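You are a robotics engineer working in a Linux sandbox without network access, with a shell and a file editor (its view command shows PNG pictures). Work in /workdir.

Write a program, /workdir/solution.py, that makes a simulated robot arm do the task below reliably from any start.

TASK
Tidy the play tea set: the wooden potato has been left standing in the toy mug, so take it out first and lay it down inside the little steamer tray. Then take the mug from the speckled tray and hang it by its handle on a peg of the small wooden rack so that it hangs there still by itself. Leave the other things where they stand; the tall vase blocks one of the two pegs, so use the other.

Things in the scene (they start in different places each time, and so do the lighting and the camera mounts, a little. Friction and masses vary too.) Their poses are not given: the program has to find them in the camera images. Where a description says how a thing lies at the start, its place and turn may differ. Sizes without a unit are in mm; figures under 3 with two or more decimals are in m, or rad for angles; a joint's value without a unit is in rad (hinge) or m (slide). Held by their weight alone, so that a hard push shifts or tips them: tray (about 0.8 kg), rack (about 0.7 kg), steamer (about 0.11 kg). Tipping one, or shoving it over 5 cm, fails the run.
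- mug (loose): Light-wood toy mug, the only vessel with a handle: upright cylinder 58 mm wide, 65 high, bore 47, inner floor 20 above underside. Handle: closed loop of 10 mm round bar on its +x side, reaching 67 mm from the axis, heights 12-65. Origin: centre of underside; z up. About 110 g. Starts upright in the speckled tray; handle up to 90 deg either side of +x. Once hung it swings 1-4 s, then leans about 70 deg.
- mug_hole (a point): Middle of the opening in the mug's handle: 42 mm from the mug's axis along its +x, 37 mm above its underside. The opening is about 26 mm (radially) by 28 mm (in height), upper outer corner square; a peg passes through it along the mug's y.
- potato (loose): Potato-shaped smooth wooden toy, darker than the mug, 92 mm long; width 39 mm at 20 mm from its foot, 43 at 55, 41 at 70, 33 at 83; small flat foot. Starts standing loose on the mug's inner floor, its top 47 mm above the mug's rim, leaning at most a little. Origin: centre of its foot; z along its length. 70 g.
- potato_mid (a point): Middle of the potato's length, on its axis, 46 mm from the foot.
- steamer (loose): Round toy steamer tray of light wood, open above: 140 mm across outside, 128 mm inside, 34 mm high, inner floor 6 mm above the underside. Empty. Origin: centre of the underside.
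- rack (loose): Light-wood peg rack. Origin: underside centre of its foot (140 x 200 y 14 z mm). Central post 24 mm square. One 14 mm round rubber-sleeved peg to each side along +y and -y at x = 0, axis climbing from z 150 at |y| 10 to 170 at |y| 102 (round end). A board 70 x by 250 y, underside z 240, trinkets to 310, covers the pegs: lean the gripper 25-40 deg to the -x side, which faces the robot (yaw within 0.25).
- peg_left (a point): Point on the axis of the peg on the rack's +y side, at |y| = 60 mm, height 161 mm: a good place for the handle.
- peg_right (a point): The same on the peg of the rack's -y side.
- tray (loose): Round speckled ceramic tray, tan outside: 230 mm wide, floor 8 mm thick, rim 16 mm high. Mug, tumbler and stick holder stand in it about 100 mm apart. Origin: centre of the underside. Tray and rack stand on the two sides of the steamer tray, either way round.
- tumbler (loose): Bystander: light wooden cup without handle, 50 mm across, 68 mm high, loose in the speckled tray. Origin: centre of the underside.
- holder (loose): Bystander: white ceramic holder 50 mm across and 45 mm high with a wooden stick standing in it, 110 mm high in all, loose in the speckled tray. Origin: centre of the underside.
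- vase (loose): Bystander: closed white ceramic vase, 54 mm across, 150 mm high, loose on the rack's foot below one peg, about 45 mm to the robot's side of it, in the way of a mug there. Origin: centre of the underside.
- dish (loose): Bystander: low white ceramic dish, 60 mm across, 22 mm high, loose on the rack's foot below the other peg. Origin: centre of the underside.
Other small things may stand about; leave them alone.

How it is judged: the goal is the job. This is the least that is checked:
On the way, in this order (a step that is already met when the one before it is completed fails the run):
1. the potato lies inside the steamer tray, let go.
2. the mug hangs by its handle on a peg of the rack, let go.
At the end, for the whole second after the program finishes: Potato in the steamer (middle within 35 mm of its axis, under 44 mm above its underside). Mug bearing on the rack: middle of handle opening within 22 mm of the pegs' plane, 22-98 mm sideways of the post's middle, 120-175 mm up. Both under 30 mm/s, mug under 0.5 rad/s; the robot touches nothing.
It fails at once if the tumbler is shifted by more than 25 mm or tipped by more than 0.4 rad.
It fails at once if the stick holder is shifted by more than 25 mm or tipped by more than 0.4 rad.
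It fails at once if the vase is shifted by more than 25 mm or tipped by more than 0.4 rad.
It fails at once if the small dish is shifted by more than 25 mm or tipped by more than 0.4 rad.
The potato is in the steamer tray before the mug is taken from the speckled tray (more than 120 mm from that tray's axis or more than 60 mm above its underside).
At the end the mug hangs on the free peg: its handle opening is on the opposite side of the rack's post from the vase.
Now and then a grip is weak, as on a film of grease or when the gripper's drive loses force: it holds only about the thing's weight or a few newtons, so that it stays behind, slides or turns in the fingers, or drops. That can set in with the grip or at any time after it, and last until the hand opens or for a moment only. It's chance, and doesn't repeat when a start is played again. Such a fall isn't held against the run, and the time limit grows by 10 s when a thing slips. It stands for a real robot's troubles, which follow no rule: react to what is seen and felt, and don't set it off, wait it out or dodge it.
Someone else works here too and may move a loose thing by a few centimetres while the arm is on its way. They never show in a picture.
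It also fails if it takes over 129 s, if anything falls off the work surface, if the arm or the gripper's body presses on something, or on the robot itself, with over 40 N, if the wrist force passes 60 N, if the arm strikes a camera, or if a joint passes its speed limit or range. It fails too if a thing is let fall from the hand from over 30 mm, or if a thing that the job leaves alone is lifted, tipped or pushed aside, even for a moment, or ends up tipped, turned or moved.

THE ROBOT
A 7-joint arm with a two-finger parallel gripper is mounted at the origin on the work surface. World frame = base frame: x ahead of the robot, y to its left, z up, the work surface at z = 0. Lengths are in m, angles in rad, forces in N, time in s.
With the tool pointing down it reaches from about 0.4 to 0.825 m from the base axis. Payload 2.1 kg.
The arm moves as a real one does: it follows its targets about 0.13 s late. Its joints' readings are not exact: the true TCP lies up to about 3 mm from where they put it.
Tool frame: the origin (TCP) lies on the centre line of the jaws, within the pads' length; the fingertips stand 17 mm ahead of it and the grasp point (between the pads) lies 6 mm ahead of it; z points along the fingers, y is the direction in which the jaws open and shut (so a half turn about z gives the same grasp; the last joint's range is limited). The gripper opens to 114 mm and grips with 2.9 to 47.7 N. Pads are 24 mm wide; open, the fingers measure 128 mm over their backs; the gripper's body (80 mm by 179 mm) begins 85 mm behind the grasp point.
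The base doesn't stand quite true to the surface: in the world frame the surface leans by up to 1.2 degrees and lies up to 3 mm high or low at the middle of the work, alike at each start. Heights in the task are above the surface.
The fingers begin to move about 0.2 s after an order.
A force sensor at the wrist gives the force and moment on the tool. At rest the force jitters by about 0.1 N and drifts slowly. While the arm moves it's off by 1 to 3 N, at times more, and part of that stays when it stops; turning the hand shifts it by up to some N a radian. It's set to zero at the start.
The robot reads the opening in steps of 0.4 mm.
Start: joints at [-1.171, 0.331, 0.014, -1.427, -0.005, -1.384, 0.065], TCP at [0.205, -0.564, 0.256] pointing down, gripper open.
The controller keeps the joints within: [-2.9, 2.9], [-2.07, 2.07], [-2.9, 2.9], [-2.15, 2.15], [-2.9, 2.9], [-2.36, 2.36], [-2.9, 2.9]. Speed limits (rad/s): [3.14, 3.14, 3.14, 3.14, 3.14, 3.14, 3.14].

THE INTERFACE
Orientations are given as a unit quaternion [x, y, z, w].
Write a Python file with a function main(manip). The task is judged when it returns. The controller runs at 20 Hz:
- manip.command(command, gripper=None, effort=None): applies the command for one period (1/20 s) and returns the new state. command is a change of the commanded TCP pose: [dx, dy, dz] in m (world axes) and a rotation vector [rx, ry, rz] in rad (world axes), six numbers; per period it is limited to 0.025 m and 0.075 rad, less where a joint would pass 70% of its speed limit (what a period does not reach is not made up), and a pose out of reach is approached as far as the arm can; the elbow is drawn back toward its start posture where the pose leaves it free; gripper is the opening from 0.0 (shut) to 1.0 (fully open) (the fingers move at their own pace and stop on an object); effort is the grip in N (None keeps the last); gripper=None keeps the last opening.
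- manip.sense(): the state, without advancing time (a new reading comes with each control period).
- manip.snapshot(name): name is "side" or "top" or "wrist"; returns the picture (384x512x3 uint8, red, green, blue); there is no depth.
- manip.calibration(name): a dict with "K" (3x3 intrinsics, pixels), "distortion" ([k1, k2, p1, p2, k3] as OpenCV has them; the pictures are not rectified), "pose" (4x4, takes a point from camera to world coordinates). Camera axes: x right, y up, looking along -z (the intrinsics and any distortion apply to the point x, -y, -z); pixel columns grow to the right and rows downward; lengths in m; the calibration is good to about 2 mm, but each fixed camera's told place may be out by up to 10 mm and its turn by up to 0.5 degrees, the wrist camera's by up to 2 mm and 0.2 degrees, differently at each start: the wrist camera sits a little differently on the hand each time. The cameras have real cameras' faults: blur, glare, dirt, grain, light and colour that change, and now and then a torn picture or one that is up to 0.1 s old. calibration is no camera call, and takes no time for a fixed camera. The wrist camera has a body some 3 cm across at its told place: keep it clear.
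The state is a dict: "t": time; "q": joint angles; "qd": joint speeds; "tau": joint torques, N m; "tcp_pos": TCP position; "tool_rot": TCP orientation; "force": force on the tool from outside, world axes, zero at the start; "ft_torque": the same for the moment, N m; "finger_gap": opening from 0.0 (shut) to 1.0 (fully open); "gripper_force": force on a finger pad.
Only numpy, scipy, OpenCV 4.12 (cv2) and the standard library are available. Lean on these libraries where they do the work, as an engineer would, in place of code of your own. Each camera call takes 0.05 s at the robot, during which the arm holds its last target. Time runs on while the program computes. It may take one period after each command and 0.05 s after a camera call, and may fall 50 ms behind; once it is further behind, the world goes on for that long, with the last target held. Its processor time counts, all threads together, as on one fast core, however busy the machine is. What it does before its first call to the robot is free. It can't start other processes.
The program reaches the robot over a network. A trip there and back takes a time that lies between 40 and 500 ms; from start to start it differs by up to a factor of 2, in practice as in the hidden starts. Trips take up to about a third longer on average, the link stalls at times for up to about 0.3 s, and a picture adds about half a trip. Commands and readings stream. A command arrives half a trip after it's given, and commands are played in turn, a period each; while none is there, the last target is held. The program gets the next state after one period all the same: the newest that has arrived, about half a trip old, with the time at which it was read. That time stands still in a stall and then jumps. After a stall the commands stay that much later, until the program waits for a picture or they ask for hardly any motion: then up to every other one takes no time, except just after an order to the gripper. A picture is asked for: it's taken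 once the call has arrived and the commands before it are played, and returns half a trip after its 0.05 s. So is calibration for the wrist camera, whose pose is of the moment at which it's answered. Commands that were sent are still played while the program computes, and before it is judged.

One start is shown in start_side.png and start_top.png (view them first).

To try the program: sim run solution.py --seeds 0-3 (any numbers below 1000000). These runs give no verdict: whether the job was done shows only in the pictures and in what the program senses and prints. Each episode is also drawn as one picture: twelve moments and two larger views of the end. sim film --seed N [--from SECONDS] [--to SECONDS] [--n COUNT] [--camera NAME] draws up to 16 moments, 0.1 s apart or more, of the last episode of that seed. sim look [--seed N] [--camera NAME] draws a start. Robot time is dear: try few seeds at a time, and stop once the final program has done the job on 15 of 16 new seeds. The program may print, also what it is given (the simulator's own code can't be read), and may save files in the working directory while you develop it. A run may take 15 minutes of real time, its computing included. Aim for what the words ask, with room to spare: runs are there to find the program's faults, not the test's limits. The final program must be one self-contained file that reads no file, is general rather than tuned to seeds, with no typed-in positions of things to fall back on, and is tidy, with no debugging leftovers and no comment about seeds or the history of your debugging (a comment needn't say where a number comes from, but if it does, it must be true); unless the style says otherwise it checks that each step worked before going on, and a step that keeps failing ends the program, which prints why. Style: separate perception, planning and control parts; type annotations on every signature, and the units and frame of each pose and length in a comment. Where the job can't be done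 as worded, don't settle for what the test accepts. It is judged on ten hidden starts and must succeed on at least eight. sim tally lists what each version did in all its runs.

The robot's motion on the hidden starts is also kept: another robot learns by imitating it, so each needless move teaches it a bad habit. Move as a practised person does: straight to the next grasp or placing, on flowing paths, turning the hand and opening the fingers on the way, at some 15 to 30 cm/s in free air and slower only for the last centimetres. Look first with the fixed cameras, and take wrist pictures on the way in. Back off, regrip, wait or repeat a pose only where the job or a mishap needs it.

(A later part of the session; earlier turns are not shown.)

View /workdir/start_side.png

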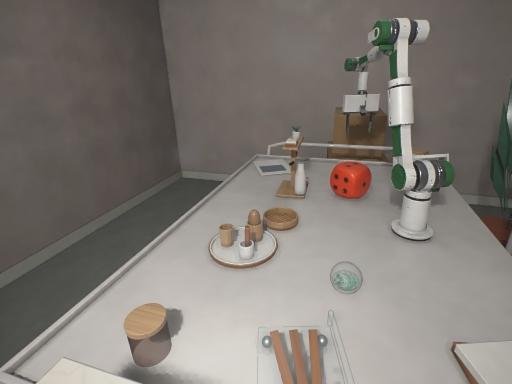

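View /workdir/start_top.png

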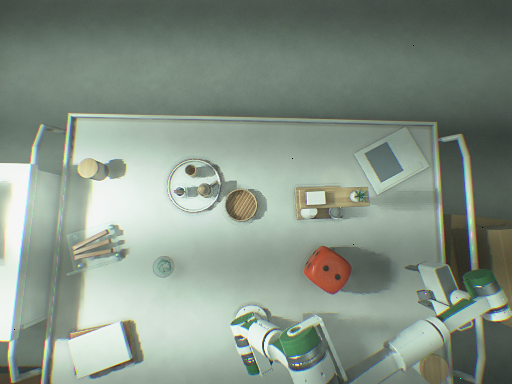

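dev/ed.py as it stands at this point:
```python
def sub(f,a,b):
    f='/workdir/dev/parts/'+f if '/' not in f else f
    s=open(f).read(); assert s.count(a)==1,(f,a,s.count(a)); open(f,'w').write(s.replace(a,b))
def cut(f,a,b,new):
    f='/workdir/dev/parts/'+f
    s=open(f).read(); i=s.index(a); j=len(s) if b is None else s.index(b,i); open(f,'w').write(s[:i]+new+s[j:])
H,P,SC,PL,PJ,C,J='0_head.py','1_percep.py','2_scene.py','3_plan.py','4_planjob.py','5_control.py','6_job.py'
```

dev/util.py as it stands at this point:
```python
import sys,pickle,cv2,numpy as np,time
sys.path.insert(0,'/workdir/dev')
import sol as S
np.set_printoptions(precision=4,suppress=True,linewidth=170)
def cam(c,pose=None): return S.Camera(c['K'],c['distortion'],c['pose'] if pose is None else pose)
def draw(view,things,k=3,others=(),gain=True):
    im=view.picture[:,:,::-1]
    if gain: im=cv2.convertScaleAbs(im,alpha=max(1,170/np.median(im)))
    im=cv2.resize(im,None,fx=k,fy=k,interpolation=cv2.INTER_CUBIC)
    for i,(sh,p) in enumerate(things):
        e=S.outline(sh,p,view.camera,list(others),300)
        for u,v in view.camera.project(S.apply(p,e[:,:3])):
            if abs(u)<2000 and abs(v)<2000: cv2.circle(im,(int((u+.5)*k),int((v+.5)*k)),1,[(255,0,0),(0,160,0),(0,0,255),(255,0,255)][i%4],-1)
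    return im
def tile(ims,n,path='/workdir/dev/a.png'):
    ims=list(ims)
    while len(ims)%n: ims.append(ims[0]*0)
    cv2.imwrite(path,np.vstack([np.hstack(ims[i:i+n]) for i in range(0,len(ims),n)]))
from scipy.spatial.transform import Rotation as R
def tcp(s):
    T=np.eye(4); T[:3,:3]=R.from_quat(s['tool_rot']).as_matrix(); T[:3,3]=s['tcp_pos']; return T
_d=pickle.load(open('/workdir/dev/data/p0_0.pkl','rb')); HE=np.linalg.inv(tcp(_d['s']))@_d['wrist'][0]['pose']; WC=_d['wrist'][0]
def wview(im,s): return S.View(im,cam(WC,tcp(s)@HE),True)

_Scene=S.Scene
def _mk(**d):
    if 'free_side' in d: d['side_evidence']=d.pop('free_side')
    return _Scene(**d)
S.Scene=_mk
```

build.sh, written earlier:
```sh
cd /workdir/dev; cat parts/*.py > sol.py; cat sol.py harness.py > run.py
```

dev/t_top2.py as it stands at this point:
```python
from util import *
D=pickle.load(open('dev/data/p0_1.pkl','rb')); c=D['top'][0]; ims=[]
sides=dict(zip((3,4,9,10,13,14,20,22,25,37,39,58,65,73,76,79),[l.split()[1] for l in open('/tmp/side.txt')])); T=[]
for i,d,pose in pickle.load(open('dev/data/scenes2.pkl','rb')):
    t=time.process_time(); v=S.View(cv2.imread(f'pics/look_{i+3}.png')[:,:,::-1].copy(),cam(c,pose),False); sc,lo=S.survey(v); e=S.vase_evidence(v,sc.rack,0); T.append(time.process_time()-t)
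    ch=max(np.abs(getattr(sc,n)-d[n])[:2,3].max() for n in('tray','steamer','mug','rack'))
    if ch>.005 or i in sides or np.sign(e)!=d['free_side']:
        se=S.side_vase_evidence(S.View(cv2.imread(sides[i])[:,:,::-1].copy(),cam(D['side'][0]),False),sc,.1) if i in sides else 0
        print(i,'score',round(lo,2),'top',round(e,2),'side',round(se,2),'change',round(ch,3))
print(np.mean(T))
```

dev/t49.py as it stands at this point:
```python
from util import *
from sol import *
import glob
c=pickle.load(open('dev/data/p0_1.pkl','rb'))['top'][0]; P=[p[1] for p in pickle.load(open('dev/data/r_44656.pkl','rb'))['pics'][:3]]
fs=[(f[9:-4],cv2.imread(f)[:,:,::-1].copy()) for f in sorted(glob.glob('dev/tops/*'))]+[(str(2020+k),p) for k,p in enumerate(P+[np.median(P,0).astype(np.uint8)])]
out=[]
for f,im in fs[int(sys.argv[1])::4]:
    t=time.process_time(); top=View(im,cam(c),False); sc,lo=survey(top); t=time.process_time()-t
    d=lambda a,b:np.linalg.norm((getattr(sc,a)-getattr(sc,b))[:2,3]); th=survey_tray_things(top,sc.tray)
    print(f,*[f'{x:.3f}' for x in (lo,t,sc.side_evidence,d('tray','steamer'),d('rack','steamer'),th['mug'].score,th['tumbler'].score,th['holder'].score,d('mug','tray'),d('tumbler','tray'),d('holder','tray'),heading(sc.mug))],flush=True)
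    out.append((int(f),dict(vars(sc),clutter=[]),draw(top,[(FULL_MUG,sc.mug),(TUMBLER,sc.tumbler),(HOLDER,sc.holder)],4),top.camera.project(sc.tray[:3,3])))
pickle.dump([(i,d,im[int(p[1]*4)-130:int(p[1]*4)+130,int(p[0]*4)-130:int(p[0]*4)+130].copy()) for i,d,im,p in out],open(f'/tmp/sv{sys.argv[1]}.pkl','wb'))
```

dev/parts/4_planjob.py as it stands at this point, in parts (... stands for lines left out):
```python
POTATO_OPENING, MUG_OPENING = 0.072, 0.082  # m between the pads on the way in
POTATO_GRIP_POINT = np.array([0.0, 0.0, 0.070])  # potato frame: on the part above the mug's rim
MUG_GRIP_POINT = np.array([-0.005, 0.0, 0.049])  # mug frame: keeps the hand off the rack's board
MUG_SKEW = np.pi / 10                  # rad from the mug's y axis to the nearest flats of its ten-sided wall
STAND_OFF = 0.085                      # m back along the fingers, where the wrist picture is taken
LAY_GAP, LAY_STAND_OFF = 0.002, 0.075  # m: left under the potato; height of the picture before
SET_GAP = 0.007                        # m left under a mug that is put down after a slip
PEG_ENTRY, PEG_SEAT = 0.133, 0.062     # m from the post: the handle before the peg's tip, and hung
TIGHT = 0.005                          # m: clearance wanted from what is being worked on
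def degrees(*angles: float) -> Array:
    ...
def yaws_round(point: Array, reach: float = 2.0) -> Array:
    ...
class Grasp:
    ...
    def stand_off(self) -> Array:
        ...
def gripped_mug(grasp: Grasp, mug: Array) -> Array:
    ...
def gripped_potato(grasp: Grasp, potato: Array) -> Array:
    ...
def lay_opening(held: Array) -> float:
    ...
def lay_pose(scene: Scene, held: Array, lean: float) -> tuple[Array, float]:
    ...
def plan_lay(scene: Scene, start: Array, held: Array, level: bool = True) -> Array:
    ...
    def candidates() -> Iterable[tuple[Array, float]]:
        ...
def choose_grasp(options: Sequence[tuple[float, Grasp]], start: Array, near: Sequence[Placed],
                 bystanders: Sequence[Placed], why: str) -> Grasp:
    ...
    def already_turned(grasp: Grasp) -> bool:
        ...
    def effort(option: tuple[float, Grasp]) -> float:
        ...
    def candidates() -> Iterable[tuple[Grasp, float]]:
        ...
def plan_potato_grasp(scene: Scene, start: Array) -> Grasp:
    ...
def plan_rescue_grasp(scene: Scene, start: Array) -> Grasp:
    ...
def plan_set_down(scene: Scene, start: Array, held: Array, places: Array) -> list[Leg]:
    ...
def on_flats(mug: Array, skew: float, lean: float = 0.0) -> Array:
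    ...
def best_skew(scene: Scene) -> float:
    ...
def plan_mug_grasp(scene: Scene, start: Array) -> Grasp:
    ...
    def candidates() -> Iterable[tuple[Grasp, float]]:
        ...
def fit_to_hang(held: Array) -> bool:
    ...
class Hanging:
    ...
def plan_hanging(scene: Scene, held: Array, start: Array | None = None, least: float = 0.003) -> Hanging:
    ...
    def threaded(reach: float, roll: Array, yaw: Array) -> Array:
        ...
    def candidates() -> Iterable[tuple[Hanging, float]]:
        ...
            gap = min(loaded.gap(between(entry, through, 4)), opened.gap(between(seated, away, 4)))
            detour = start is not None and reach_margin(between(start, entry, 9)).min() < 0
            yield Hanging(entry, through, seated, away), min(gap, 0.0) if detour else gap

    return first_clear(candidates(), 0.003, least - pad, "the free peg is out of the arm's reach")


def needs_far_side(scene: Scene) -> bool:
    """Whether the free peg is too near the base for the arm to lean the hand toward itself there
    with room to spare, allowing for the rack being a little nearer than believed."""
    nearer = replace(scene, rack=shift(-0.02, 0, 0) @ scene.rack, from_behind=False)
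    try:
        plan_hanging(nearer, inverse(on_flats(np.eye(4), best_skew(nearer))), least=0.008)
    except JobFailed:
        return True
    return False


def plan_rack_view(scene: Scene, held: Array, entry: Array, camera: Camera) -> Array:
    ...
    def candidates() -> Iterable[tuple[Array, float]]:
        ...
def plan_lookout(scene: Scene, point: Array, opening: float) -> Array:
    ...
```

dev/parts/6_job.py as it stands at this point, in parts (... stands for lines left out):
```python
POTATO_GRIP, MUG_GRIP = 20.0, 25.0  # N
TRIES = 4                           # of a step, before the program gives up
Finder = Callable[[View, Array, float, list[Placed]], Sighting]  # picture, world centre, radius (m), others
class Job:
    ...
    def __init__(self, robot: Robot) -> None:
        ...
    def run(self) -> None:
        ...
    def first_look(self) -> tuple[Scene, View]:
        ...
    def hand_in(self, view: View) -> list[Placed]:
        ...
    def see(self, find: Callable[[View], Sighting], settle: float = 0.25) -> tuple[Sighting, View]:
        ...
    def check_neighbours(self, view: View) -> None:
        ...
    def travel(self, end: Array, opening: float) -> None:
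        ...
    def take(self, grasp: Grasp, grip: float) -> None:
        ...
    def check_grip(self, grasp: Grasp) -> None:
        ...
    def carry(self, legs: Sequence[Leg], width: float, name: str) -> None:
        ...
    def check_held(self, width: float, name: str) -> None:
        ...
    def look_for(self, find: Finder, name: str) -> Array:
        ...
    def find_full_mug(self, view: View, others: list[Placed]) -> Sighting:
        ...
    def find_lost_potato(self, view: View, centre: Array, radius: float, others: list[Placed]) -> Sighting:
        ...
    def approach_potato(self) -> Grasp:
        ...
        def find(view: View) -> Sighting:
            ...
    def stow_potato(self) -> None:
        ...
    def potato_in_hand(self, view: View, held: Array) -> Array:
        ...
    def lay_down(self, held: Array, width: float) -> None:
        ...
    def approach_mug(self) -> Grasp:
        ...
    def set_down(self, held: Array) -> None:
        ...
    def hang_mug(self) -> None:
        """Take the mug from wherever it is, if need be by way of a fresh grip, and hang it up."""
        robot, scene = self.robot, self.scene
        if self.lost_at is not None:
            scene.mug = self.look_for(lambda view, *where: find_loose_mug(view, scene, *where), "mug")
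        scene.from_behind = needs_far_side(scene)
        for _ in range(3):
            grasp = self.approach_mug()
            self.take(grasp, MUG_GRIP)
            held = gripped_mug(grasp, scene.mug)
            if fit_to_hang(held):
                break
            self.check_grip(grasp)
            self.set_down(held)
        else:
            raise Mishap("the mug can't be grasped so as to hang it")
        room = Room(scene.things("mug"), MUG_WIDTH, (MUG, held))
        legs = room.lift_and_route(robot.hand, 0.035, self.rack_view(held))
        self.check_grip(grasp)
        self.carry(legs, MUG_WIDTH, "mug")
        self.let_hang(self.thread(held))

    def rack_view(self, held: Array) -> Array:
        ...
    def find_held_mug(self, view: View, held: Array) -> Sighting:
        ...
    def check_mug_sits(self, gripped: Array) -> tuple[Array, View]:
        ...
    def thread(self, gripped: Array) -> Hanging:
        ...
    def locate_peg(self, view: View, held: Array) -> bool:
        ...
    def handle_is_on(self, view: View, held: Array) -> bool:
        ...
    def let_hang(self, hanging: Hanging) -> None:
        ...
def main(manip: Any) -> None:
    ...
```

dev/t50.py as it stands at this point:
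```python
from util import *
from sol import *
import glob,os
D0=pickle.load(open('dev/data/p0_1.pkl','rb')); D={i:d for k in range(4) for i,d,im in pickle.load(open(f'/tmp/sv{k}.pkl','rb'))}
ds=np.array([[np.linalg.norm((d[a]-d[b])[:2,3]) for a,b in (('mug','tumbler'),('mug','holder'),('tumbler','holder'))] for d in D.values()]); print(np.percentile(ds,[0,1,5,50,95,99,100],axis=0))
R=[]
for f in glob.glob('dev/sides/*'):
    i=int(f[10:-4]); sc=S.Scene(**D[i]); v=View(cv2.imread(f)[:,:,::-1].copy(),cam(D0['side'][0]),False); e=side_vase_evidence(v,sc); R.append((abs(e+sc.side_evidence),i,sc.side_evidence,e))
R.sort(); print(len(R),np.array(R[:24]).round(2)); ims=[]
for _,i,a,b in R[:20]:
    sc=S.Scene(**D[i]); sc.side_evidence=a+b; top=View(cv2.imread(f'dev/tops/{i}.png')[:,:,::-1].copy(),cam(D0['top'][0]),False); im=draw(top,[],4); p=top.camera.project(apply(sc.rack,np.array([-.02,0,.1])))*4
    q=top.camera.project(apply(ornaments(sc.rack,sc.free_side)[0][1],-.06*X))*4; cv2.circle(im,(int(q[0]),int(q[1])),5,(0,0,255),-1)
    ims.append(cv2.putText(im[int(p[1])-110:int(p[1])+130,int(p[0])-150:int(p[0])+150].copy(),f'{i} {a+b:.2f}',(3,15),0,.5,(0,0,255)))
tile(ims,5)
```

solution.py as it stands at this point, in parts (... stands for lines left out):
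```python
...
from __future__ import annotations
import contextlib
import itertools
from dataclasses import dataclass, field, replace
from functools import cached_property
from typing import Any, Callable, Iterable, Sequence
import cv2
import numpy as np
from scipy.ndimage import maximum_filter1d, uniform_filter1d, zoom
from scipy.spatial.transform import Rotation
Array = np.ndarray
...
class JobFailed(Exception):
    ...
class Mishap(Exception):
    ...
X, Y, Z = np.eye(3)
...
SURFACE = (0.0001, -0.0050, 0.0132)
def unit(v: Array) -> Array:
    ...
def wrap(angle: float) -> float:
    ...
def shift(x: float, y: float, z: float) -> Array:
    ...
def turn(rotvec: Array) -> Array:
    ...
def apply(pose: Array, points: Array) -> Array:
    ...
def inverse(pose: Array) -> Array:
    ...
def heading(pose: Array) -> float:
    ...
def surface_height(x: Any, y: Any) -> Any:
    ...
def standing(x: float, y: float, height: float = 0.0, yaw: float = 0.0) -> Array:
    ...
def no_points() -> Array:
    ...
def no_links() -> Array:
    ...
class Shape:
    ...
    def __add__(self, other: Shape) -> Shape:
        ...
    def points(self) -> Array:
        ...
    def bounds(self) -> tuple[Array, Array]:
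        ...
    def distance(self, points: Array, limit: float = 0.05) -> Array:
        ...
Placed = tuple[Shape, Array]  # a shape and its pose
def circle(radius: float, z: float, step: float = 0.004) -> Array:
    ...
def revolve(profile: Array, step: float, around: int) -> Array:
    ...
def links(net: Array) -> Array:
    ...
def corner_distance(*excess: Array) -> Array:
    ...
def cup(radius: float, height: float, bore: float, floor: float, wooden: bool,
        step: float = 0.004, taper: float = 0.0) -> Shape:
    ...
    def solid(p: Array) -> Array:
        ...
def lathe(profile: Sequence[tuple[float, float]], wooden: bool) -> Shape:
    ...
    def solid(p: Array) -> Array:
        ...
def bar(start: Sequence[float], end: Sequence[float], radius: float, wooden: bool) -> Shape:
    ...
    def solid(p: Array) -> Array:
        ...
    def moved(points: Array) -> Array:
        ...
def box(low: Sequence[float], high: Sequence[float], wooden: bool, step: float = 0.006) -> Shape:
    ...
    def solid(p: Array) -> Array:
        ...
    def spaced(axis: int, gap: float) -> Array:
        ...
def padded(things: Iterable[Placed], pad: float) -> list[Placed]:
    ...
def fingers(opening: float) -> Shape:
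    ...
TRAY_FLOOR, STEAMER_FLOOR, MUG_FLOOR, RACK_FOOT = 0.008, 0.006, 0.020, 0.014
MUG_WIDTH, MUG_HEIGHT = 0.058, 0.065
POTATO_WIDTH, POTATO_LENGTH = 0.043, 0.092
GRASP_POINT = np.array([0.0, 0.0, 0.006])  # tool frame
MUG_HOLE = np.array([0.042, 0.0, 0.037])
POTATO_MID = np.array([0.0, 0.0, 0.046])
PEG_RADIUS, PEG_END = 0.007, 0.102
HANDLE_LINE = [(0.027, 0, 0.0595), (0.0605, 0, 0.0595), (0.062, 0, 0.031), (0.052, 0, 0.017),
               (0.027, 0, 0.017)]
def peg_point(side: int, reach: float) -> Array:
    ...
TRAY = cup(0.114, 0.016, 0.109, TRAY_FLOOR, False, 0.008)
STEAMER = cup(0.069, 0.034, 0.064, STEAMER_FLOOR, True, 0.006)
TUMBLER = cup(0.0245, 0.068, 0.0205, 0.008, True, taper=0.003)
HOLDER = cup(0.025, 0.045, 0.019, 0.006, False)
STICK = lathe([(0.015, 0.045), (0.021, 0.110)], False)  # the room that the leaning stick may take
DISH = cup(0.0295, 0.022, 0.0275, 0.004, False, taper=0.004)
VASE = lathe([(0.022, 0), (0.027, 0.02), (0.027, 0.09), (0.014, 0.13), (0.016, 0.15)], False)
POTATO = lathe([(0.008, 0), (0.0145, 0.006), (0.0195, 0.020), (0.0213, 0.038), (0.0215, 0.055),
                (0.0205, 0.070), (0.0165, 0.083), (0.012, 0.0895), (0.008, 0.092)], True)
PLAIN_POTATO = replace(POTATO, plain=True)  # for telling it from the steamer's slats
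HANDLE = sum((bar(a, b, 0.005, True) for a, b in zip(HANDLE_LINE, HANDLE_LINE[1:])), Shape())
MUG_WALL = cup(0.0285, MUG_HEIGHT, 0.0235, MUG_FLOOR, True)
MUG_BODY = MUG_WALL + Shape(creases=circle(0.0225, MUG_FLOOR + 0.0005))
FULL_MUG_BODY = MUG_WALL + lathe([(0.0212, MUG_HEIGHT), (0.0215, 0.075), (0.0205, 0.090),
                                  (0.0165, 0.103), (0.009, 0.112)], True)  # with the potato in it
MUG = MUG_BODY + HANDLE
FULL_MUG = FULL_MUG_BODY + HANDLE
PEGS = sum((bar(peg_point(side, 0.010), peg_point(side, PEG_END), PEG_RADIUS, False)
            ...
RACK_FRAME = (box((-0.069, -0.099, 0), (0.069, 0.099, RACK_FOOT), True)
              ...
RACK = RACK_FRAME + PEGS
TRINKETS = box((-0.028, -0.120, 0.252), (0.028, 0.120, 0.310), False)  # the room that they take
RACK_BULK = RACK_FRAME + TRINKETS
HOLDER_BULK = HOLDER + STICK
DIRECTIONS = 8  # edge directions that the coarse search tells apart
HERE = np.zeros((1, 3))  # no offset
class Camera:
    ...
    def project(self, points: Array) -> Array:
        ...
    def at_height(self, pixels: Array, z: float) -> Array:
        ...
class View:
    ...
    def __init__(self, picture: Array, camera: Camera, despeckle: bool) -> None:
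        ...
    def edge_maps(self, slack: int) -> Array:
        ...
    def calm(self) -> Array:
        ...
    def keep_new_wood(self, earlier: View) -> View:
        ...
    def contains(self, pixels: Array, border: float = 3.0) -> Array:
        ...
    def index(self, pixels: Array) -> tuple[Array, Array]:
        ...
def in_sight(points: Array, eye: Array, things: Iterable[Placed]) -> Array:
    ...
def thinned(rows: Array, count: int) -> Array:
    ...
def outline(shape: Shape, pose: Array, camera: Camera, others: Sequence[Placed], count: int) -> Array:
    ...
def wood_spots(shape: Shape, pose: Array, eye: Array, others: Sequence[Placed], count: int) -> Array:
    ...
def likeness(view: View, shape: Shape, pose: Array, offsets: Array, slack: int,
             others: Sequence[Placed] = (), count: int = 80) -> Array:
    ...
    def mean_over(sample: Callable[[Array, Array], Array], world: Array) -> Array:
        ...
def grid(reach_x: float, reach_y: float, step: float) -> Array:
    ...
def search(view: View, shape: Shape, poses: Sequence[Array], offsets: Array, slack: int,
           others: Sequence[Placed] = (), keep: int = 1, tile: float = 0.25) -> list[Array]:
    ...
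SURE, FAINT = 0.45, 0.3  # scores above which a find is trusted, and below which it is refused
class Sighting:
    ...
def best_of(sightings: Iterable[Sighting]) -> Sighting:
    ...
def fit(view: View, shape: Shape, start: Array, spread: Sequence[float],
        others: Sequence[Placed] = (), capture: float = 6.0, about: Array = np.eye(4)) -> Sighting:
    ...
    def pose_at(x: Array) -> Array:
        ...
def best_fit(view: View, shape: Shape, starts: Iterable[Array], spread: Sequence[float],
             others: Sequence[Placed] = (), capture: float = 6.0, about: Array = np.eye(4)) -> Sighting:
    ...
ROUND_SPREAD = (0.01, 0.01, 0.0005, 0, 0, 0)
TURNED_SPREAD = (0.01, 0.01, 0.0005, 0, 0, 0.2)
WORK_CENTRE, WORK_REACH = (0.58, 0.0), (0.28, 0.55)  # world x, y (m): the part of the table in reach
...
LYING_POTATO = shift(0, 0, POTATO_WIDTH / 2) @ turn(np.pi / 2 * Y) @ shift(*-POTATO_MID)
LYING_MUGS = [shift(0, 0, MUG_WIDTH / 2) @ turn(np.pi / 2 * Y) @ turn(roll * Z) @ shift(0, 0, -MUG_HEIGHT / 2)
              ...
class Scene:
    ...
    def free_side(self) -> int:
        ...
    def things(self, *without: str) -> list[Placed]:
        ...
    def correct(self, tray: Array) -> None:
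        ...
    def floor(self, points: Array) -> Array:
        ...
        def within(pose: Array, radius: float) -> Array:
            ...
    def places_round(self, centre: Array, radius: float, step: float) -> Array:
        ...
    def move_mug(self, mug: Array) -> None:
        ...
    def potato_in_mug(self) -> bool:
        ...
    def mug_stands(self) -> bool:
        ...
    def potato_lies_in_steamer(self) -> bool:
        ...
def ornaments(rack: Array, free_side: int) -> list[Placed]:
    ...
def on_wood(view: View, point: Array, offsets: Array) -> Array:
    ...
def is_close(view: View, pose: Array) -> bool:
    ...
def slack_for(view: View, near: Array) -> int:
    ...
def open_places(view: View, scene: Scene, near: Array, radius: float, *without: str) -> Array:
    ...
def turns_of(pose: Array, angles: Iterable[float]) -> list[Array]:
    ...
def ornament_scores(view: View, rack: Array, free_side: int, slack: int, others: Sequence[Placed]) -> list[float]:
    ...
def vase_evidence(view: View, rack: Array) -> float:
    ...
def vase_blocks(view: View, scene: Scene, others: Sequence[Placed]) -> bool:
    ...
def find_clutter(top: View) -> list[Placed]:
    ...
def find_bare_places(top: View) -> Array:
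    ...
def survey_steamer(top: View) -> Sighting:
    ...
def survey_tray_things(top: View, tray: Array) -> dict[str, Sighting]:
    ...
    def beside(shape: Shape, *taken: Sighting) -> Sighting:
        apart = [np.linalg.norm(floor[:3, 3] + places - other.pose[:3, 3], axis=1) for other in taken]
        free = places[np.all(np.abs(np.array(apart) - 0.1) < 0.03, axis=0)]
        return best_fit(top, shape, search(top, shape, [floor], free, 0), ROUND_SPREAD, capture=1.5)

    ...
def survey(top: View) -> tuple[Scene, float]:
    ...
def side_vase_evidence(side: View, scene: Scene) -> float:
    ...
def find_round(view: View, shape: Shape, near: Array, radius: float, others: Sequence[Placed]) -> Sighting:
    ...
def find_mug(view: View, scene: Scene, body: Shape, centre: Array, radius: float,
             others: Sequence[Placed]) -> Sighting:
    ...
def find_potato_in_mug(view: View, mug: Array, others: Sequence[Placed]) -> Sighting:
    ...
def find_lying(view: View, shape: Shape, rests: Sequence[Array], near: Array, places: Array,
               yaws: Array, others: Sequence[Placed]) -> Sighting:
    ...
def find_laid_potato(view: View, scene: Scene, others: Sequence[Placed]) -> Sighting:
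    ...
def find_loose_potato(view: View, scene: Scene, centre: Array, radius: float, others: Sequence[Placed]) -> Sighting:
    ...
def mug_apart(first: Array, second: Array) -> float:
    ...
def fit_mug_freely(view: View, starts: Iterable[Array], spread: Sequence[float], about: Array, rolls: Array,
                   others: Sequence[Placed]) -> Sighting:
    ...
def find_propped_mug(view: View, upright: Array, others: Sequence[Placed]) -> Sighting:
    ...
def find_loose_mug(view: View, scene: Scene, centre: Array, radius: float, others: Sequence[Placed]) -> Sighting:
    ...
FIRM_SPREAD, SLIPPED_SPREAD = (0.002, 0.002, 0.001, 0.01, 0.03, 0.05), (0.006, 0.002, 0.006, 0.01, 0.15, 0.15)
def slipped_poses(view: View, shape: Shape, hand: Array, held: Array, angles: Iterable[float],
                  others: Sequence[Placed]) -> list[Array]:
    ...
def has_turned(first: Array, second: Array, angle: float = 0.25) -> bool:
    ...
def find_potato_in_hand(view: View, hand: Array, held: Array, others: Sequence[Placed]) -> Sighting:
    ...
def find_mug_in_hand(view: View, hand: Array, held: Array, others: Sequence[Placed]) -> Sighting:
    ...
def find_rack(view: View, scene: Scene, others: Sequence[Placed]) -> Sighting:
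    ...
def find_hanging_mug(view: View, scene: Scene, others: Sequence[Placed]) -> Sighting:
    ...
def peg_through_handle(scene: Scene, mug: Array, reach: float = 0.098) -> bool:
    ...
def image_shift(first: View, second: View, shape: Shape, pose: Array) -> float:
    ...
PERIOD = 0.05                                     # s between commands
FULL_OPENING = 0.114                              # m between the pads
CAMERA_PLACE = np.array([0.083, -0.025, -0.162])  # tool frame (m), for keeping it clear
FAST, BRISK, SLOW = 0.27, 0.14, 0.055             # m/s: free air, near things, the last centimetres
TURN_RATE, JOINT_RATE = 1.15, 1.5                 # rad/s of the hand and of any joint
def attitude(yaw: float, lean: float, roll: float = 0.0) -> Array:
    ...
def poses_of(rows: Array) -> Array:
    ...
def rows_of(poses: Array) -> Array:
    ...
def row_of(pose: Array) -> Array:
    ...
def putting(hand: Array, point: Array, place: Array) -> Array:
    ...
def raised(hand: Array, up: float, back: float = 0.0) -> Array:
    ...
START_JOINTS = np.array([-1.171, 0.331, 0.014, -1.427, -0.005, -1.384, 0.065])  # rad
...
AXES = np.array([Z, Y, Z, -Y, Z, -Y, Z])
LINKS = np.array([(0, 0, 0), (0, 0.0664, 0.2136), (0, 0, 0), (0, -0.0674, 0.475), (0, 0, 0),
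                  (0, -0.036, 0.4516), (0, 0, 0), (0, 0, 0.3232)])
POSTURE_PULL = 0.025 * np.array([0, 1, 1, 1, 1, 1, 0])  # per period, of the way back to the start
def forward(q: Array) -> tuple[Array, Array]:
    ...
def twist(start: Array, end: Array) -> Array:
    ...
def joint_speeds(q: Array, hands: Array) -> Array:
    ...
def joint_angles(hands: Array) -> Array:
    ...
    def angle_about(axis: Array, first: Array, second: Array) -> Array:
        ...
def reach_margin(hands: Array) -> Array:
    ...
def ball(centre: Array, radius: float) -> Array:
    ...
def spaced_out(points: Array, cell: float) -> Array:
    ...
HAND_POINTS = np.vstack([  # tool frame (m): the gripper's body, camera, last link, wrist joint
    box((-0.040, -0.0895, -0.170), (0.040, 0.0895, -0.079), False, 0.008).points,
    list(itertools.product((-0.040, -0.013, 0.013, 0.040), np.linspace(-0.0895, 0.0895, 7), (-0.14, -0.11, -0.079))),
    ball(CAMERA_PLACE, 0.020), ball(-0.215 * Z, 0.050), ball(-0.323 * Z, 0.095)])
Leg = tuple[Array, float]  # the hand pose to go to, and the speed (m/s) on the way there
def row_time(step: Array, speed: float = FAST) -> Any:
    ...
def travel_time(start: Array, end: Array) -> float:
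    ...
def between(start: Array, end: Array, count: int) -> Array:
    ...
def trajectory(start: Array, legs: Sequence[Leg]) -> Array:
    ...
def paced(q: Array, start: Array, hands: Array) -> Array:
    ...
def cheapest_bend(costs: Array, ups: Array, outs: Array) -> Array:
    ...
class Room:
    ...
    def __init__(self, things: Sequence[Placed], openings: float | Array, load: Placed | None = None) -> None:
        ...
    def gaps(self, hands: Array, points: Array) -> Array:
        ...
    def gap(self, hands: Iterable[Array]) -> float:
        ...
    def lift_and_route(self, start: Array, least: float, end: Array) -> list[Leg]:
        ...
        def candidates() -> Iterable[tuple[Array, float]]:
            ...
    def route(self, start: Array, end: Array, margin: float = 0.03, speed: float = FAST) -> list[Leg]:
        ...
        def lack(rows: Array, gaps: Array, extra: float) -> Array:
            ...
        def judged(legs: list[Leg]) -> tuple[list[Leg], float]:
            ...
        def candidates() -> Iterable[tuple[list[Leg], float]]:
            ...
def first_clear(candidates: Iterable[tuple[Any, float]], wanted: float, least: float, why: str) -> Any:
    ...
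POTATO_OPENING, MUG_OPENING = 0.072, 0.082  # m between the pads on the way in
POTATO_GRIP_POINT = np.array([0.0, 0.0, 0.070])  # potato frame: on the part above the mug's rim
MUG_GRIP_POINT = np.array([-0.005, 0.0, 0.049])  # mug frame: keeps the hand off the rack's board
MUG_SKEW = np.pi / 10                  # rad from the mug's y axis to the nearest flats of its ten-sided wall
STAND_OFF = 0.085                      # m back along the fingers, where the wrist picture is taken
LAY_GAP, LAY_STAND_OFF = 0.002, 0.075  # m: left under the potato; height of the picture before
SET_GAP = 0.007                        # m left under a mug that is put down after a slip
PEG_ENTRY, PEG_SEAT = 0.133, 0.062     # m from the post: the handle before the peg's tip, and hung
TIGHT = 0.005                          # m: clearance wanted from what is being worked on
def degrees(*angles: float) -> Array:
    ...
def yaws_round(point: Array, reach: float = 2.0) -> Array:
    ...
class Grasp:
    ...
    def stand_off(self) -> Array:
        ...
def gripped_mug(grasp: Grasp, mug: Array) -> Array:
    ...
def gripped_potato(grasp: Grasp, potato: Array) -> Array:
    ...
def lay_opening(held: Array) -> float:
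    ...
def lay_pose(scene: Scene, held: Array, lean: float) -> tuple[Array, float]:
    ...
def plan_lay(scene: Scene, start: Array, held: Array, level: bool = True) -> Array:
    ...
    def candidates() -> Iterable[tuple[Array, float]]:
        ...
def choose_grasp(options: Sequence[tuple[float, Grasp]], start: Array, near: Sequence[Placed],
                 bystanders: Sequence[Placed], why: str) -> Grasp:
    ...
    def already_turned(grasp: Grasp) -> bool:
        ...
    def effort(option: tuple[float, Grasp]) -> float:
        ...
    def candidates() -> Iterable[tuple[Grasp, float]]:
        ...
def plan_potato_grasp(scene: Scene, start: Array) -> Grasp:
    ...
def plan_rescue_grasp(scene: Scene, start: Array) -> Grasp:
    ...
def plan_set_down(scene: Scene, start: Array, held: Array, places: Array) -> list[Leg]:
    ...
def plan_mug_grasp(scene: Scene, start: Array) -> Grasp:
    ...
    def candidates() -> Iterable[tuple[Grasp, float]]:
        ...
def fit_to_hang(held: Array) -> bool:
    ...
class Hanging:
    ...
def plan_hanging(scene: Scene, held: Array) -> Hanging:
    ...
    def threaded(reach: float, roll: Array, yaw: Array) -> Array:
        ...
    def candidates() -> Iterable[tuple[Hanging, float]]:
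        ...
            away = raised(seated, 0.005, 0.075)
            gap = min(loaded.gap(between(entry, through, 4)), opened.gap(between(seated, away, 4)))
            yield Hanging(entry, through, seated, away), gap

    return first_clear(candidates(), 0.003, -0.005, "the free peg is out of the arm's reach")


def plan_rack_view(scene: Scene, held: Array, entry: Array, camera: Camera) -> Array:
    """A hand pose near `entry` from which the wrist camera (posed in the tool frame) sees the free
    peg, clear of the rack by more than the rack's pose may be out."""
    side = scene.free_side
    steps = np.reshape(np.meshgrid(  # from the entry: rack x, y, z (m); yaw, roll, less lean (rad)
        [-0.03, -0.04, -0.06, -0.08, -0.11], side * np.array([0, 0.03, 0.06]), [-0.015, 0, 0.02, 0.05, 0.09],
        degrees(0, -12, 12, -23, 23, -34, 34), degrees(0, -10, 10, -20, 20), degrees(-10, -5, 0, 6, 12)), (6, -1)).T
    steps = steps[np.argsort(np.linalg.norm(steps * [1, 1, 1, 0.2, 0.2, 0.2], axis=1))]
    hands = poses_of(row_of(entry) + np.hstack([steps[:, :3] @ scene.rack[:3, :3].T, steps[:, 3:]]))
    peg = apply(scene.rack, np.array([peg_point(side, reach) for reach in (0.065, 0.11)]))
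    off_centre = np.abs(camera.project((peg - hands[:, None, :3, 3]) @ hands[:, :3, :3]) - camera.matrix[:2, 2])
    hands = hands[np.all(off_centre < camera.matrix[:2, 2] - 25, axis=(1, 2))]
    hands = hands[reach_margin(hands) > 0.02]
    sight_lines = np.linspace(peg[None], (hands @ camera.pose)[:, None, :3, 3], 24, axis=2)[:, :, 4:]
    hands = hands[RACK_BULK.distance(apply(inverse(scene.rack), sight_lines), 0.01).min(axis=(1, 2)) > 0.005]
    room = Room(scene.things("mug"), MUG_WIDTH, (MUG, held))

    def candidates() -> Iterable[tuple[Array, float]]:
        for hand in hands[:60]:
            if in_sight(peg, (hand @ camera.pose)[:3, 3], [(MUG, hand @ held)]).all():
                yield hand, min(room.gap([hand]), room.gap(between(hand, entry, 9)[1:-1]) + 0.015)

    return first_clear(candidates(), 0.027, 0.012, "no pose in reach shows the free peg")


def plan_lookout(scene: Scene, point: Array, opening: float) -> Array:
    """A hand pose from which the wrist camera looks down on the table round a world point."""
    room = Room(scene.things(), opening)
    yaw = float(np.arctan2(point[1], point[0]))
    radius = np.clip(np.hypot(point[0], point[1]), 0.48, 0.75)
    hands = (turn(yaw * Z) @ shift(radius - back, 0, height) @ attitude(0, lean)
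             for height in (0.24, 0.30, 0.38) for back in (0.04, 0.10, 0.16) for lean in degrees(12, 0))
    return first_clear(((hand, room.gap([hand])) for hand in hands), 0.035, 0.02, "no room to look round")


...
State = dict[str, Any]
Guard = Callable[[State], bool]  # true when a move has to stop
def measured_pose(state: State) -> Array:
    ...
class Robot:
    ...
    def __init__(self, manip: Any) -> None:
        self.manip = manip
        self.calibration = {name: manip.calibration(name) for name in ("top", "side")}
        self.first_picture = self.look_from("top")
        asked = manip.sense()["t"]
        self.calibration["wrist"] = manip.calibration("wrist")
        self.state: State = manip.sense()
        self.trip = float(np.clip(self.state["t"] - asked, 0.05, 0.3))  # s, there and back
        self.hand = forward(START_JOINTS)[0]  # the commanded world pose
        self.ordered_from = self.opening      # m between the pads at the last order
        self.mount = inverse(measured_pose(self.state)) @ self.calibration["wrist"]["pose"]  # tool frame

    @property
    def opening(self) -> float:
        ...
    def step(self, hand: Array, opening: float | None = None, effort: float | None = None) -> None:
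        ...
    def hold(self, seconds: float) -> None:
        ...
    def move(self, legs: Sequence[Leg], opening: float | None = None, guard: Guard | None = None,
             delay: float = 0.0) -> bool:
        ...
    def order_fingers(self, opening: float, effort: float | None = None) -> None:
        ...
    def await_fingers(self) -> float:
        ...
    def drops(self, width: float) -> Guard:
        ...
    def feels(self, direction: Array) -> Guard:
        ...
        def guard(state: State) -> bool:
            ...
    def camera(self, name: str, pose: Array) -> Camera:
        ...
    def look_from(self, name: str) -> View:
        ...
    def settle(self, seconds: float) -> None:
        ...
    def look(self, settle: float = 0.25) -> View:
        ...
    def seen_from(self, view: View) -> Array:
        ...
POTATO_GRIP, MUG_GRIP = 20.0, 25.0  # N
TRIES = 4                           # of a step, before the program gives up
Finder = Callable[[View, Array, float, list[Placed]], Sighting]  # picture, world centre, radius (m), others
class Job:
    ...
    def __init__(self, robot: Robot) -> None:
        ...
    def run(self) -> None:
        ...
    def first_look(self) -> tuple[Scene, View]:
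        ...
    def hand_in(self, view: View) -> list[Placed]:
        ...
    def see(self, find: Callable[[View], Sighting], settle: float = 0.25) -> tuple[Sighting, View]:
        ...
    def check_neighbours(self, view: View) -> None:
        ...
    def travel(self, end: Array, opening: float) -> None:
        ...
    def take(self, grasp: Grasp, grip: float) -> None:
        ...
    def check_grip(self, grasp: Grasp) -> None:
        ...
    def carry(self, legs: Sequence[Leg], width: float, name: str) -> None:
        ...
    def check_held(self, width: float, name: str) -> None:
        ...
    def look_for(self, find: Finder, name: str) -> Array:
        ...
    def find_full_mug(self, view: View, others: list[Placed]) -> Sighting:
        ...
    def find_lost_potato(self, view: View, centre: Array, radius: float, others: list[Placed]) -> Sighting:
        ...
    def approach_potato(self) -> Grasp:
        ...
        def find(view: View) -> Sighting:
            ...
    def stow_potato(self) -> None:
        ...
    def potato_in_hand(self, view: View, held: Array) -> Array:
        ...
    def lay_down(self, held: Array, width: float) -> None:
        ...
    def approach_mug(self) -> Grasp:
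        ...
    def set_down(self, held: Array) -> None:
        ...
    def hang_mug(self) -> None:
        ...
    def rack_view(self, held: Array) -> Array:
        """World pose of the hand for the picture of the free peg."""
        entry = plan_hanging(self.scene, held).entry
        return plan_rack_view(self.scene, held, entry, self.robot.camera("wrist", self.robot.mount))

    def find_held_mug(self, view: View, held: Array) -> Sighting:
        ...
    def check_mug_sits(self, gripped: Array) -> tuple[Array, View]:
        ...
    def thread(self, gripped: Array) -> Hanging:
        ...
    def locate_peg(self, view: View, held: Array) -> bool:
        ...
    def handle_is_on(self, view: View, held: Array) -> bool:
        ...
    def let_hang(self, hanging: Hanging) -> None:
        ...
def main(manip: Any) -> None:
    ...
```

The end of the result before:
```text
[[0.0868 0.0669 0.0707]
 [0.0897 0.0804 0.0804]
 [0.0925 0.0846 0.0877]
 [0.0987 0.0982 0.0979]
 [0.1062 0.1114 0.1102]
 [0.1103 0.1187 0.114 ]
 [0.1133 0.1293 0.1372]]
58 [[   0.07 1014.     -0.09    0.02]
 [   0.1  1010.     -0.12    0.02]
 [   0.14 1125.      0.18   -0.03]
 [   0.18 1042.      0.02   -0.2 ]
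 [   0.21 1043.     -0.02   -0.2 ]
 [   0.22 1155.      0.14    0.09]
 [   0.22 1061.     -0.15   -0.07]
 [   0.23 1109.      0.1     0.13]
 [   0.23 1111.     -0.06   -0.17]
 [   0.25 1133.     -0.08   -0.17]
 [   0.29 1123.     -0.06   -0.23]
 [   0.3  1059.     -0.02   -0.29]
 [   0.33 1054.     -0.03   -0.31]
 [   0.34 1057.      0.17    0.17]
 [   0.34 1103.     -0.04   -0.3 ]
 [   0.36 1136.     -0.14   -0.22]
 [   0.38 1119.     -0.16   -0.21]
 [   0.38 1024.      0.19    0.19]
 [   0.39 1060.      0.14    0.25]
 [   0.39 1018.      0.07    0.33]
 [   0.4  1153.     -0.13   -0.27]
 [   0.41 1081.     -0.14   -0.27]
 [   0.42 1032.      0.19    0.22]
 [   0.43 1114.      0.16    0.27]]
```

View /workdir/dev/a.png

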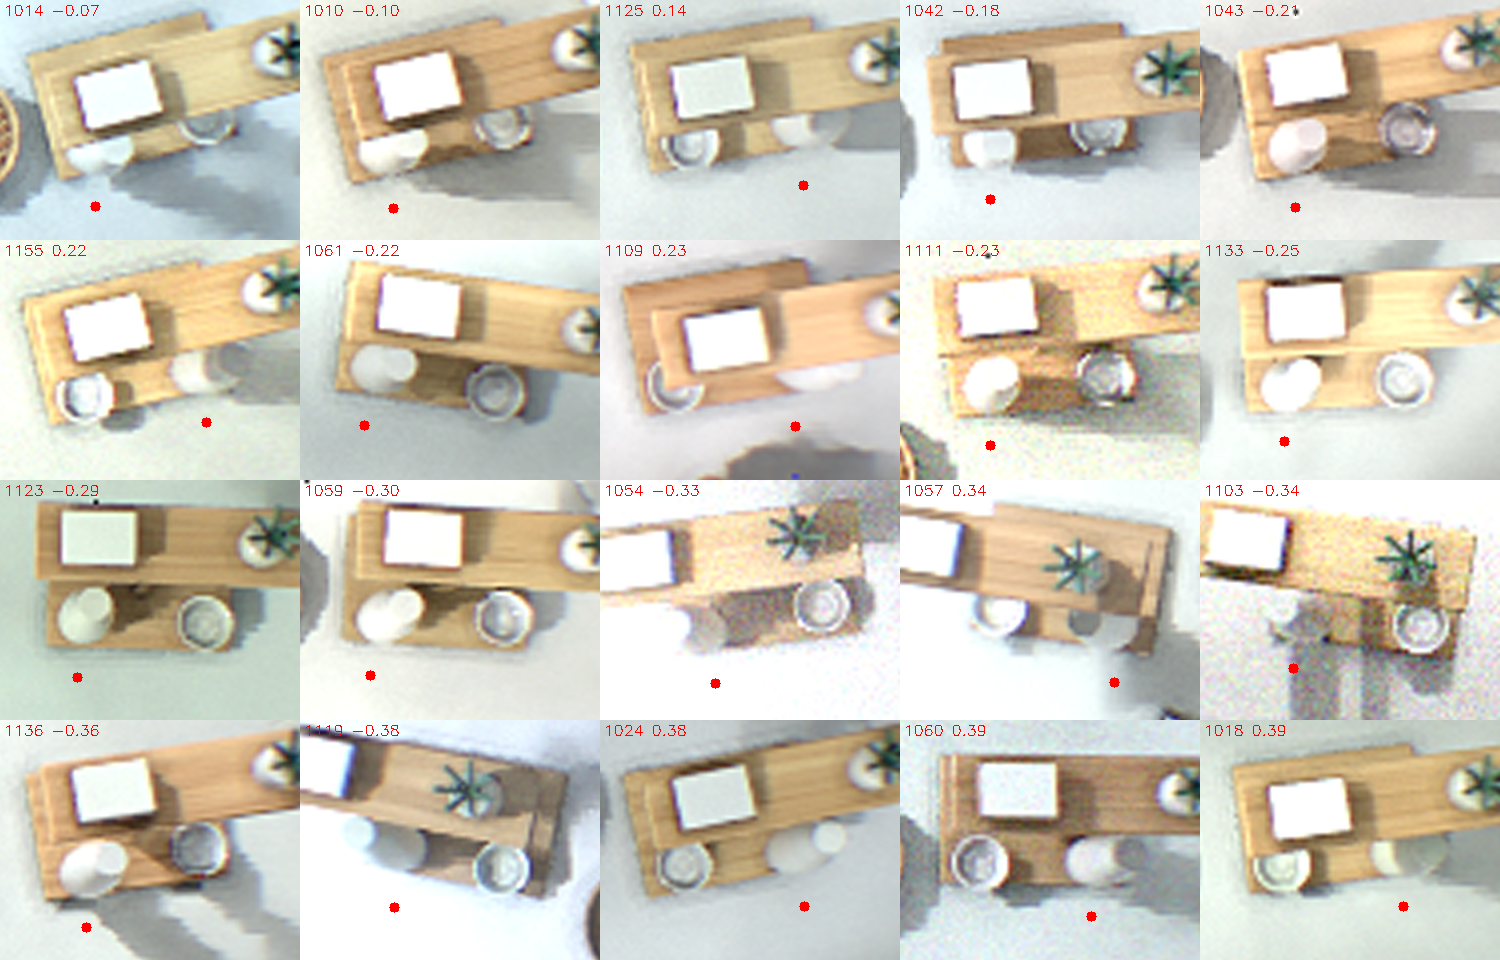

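```bash
cd /workdir/dev; python3 - <<'E'
from ed import *
sub(SC,"np.abs(np.array(apart) - 0.1) < 0.03","np.abs(np.array(apart) - 0.1) < 0.02")
E
sh build.sh; cat > t51.py <<'E'
from util import *
from sol import *
import glob
D0=pickle.load(open('dev/data/p0_1.pkl','rb')); start=tcp(D0['s']); c=D0['top'][0]
def T(s,legs,room):
    tr=S.trajectory(s,legs); g=room.gaps(tr,room.points); return [len(tr)*.05,g[8:].min()*1000]
for f in sorted(glob.glob('dev/tops/*'))[int(sys.argv[1])::4]:
    sc,lo=survey(View(cv2.imread(f)[:,:,::-1].copy(),cam(c),False)); o=[]; st='potato'
    try:
        G=S.plan_potato_grasp(sc,start); g=G.hand; rm=S.Room(S.padded(sc.things(),.012),.114); o+=T(start,rm.route(start,G.stand_off),rm); st='lay'
        held=S.gripped_potato(G,sc.potato); lay=S.plan_lay(sc,S.raised(g,.07),held); rm=S.Room(sc.things('potato'),.043,(S.POTATO,held)); o+=T(g,rm.lift_and_route(g,.065,S.raised(lay,.075)),rm); sc.potato=lay@held; st='mug'
        sc.from_behind=needs_far_side(sc); G=S.plan_mug_grasp(sc,lay); g=G.hand; rm=S.Room(sc.things(),G.opening); o+=T(lay,rm.lift_and_route(lay,.045,G.stand_off),rm); st='hang'
        held=S.gripped_mug(G,sc.mug); assert fit_to_hang(held),'unfit'; h=S.plan_hanging(sc,held); st='view'; v=S.plan_rack_view(sc,held,h.entry,cam(WC,HE)); st='go'
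        rm=S.Room(sc.things('mug'),.058,(S.MUG,held)); o+=T(g,rm.lift_and_route(g,.035,v),rm); st='route'; h=S.plan_hanging(sc,held,v); o+=T(v,rm.route(v,h.entry,.015,.14),rm)
        print(f[9:-4],int(sc.from_behind),*np.round(o,1),round(np.degrees(np.arcsin(held[1,0]))*np.sign(best_skew(sc))),round(np.degrees(row_of(g)[5])),round(np.degrees(np.arctan2(h.through[:3,2]@sc.rack_as_met()[0][:3,0],-h.through[2,2]))),flush=True)
    except (S.JobFailed,AssertionError) as e: print('#FAIL',f[9:-4],st,e,sc.rack[:2,3],sc.free_side,sc.from_behind,sc.mug[:2,3],heading(sc.mug),sc.steamer[:2,3],flush=True)
E
cd ..; for k in 0 1 2 3; do python3 dev/t51.py $k > /tmp/o$k.txt 2>&1 & done; wait; cat /tmp/o?.txt > /tmp/all4.txt; grep '#' /tmp/all4.txt; python3 - <<'E'
import numpy as np
np.set_printoptions(precision=1,suppress=True,linewidth=170)
A=np.loadtxt('/tmp/all4.txt'); print(A.shape); print(np.percentile(A,[0,2,50,98,100],axis=0)); print('behind',A[A[:,1]>0,0]); print(A[(A[:,12]<10)|(abs(A[:,13])>3)]); print((A[:,14]<24.5).sum(),(A[:,14]>40.5).sum())
E
```

```text
#FAIL 1007 view no pose in reach shows the free peg [ 0.5797 -0.1441] 1 False [0.6071 0.2792] -0.030048710611616344 [0.4385 0.0767]
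#FAIL 1084 view no pose in reach shows the free peg [ 0.4826 -0.3295] 1 False [0.5929 0.2126] 0.2546135337927438 [0.5243 0.0608]
(239, 15)
[[   2.     0.     1.9    6.3    2.2    6.1    1.4   11.2    1.5    3.2    0.6   11.1   18.    -1.    28. ]
 [   6.8    0.     2.    10.5    2.2    6.1    1.5   11.6    1.6    6.8    0.6   12.9   18.    -1.    28.8]
 [1039.     0.     3.1   32.2    2.5    6.2    1.9   15.5    3.1   24.4    0.8   17.    18.     0.    40. ]
 [1154.2    1.     4.    50.     3.     6.3    3.    19.7    4.4   31.     1.    18.5   18.     1.    42. ]
 [1159.     1.     4.2   50.     3.4    6.3    3.5   23.     4.8   34.5    1.5   21.7   18.     1.    44. ]]
behind [1039. 1087. 1126.  202.   57. 1076. 1103. 1107. 1115.    8. 1017. 1030. 1038. 1042. 1054. 1086.]
[]
0 68
```

```bash
cd /workdir/dev; python3 - <<'E'
from ed import *
cut(PJ,"def needs_far_side(","def plan_rack_view","")
sub(PJ,"def plan_lookout(",'''def needs_far_side(scene: Scene, camera: Camera) -> bool:
    """Whether the free peg is too near the base for the hand to see and thread it from the robot's
    side with room to spare, even if the rack stands a little nearer than believed."""
    nearer = replace(scene, rack=shift(-0.015, 0, 0) @ scene.rack, from_behind=False)
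    held = inverse(on_flats(np.eye(4), best_skew(nearer)))
    try:
        entry = plan_hanging(nearer, held, least=0.008).entry
        plan_rack_view(nearer, held, entry, camera)
    except JobFailed:
        return True
    return False


def plan_lookout(''')
sub(J,"needs_far_side(scene)","needs_far_side(scene, robot.wrist_camera)")
sub(J,"""self.robot.camera("wrist", self.robot.mount))""","""self.robot.wrist_camera)""")
sub(C,"""@ self.calibration["wrist"]["pose"]  # tool frame
""","""@ self.calibration["wrist"]["pose"]  # tool frame
        self.wrist_camera = self.camera("wrist", self.mount)                                 # posed there too
""")
sub('/workdir/dev/t51.py',"needs_far_side(sc)","needs_far_side(sc,cam(WC,HE))")
sub('/workdir/dev/t44.py',"needs_far_side(sc)","needs_far_side(sc,cam(WC,HE))")
E
sh build.sh; cd ..; for k in 0 1 2 3; do python3 dev/t51.py $k > /tmp/o$k.txt 2>&1 & done; wait; cat /tmp/o?.txt > /tmp/all4.txt; grep '#' /tmp/all4.txt; awk '$2==1{print $1}' /tmp/all4.txt | paste -s; rm -f /tmp/f_*; for k in 0 1 2 3; do python3 dev/t44.py $k 8 > /tmp/o$k.txt 2>&1 & done; wait; cat /tmp/o?.txt | grep -v '^B'| sort -n; cat /tmp/o?.txt | grep -c '^B'
```

```text
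#FAIL 1007 view no pose in reach shows the free peg [ 0.5797 -0.1441] 1 False [0.6071 0.2792] -0.030048710611616344 [0.4385 0.0767]
#FAIL 1084 view no pose in reach shows the free peg [ 0.4826 -0.3295] 1 False [0.5929 0.2126] 0.2546135337927438 [0.5243 0.0608]
1087	1126	202	57	1076	1103	1107	1115	8	1017	1030	1038	1042	1054	1086
20 2 front [ 0.57 -0.18] -0.01 FAIL go
32 1 front [ 0.56 -0.22] -0.26 FAIL view
202 4 BEHIND [0.5  0.11] 0.32 FAIL go
28
```

```bash
cd /workdir; cat > dev/t52.py <<'E'
from util import *
from sol import *
D0=pickle.load(open('dev/data/p0_1.pkl','rb')); start=tcp(D0['s']); c=D0['top'][0]
scs=[survey(View(cv2.imread(f'dev/tops/{i}.png')[:,:,::-1].copy(),cam(c),False))[0] for i in (1007,1084)]+[S.Scene(**pickle.load(open('/tmp/f_32_1.pkl','rb'))[0])]
for scene in scs:
    side=scene.free_side; scene.potato=scene.steamer@LYING_POTATO
    G=S.plan_mug_grasp(scene,start); held=S.gripped_mug(G,scene.mug); h=S.plan_hanging(scene,held); entry=h.entry; camera=cam(WC,HE)
    print(np.degrees(row_of(entry)[3:]).round(),np.degrees(row_of(h.through)[3:]).round(),heading(scene.rack),reach_margin(entry[None]),np.degrees(joint_angles(entry[None])).round())
    steps = np.reshape(np.meshgrid([-0.03, -0.04, -0.06, -0.08, -0.11], side * np.array([0, 0.03, 0.06]), [-0.015, 0, 0.02, 0.05, 0.09],
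        degrees(0, -12, 12, -23, 23, -34, 34), degrees(0, -10, 10, -20, 20), degrees(-10, -5, 0, 6, 12)), (6, -1)).T
    steps = steps[np.argsort(np.linalg.norm(steps * [1, 1, 1, 0.2, 0.2, 0.2], axis=1))]
    hands = poses_of(row_of(entry) + np.hstack([steps[:, :3] @ scene.rack[:3, :3].T, steps[:, 3:]]))
    peg = apply(scene.rack, np.array([peg_point(side, reach) for reach in (0.065, 0.11)]))
    off_centre = np.abs(camera.project((peg - hands[:, None, :3, 3]) @ hands[:, :3, :3]) - camera.matrix[:2, 2])
    a=np.all(off_centre < camera.matrix[:2, 2] - 25, axis=(1, 2)); b=reach_margin(hands) > 0.02
    sight_lines = np.linspace(peg[None], (hands @ camera.pose)[:, None, :3, 3], 24, axis=2)[:, :, 4:]
    cc=RACK_BULK.distance(apply(inverse(scene.rack), sight_lines), 0.01).min(axis=(1, 2)) > 0.005
    print(a.sum(),b.sum(),cc.sum(),(a&b).sum(),(a&b&cc).sum())
    room = Room(scene.things("mug"), MUG_WIDTH, (MUG, held))
    for n,k in enumerate(np.where(a&b&cc)[0]):
        hand=hands[k]; g=room.gap([hand]); bt=between(hand, entry, 9)[1:-1]
        if g>.018: print('  ',n,(steps[k,:3]*100).round(),np.degrees(steps[k,3:]).round(),in_sight(peg, (hand @ camera.pose)[:3, 3], [(MUG, hand @ held)]),round(g*1000),round(room.gaps(bt,room.points).min()*1000),reach_margin(bt).min().round(3))
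E
python3 dev/t52.py | cut -c1-120 | awk 'NR<70'
```

```text
[-22.  36. -25.] [-21.  28. -27.] -0.15818160946764365 [0.0064] [[ -14.    4.   -0. -122.   56.  -35.  -26.]]
1881 4348 8018 413 3
   0 [-3.  6.  5.] [-34. -20. -10.] [ True  True] 27 14 -0.124
   1 [-6.  6.  9.] [-34. -20.  -5.] [ True  True] 33 7 -0.088
   2 [-6.  6.  9.] [-34. -20. -10.] [ True  True] 34 6 -0.122
[-28.  36. -25.] [-27.  28. -27.] -0.2521990751894733 [0.0198] [[ -43.    5.   -0. -121.   55.  -50.  -42.]]
1880 4435 8030 334 6
[-28.  36. -25.] [-27.  28. -27.] -0.25596257091370156 [0.0072] [[ -23.    4.   -0. -122.   57.  -36.  -29.]]
1880 4294 8030 389 2
   0 [-3.  0.  0.] [ 23.  20. -10.] [ True  True] 31 22 -0.01
   1 [-6.  6.  9.] [-34. -20.  -5.] [ True  True] 33 7 -0.096
```

```bash
cd /workdir/dev; python3 - <<'E'
from ed import *
cut(PJ,"    nearer = replace(scene","def plan_lookout(",'''    for offset in (0.0, -0.015):
        trial = replace(scene, rack=shift(offset, 0, 0) @ scene.rack, from_behind=False)
        held = inverse(on_flats(np.eye(4), best_skew(trial)))
        try:
            entry = plan_hanging(trial, held, least=0.008).entry
            if reach_margin(entry[None])[0] > 0.07:
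                break
            plan_rack_view(trial, held, entry, camera)
        except JobFailed:
            return True
    return False


''')
E
sh build.sh; cd ..; for k in 0 1 2 3; do python3 dev/t51.py $k > /tmp/o$k.txt 2>&1 & done; wait; cat /tmp/o?.txt > /tmp/all4.txt; grep '#' /tmp/all4.txt; awk '$2==1{print $1}' /tmp/all4.txt | paste -s; wc -l /tmp/all4.txt; rm -f /tmp/f_*; for k in 0 1 2 3; do python3 dev/t44.py $k 8 > /tmp/o$k.txt 2>&1 & done; wait; cat /tmp/o?.txt | grep -v '^B'| sort -n; cat /tmp/o?.txt | grep -c '^B'
```

```text
1007	1087	1126	202	57	1076	1084	1103	1107	1115	8	1017	1038	1042	1054	1086
241 /tmp/all4.txt
20 2 front [ 0.57 -0.18] -0.01 FAIL go
202 4 BEHIND [0.5  0.11] 0.32 FAIL go
29
```

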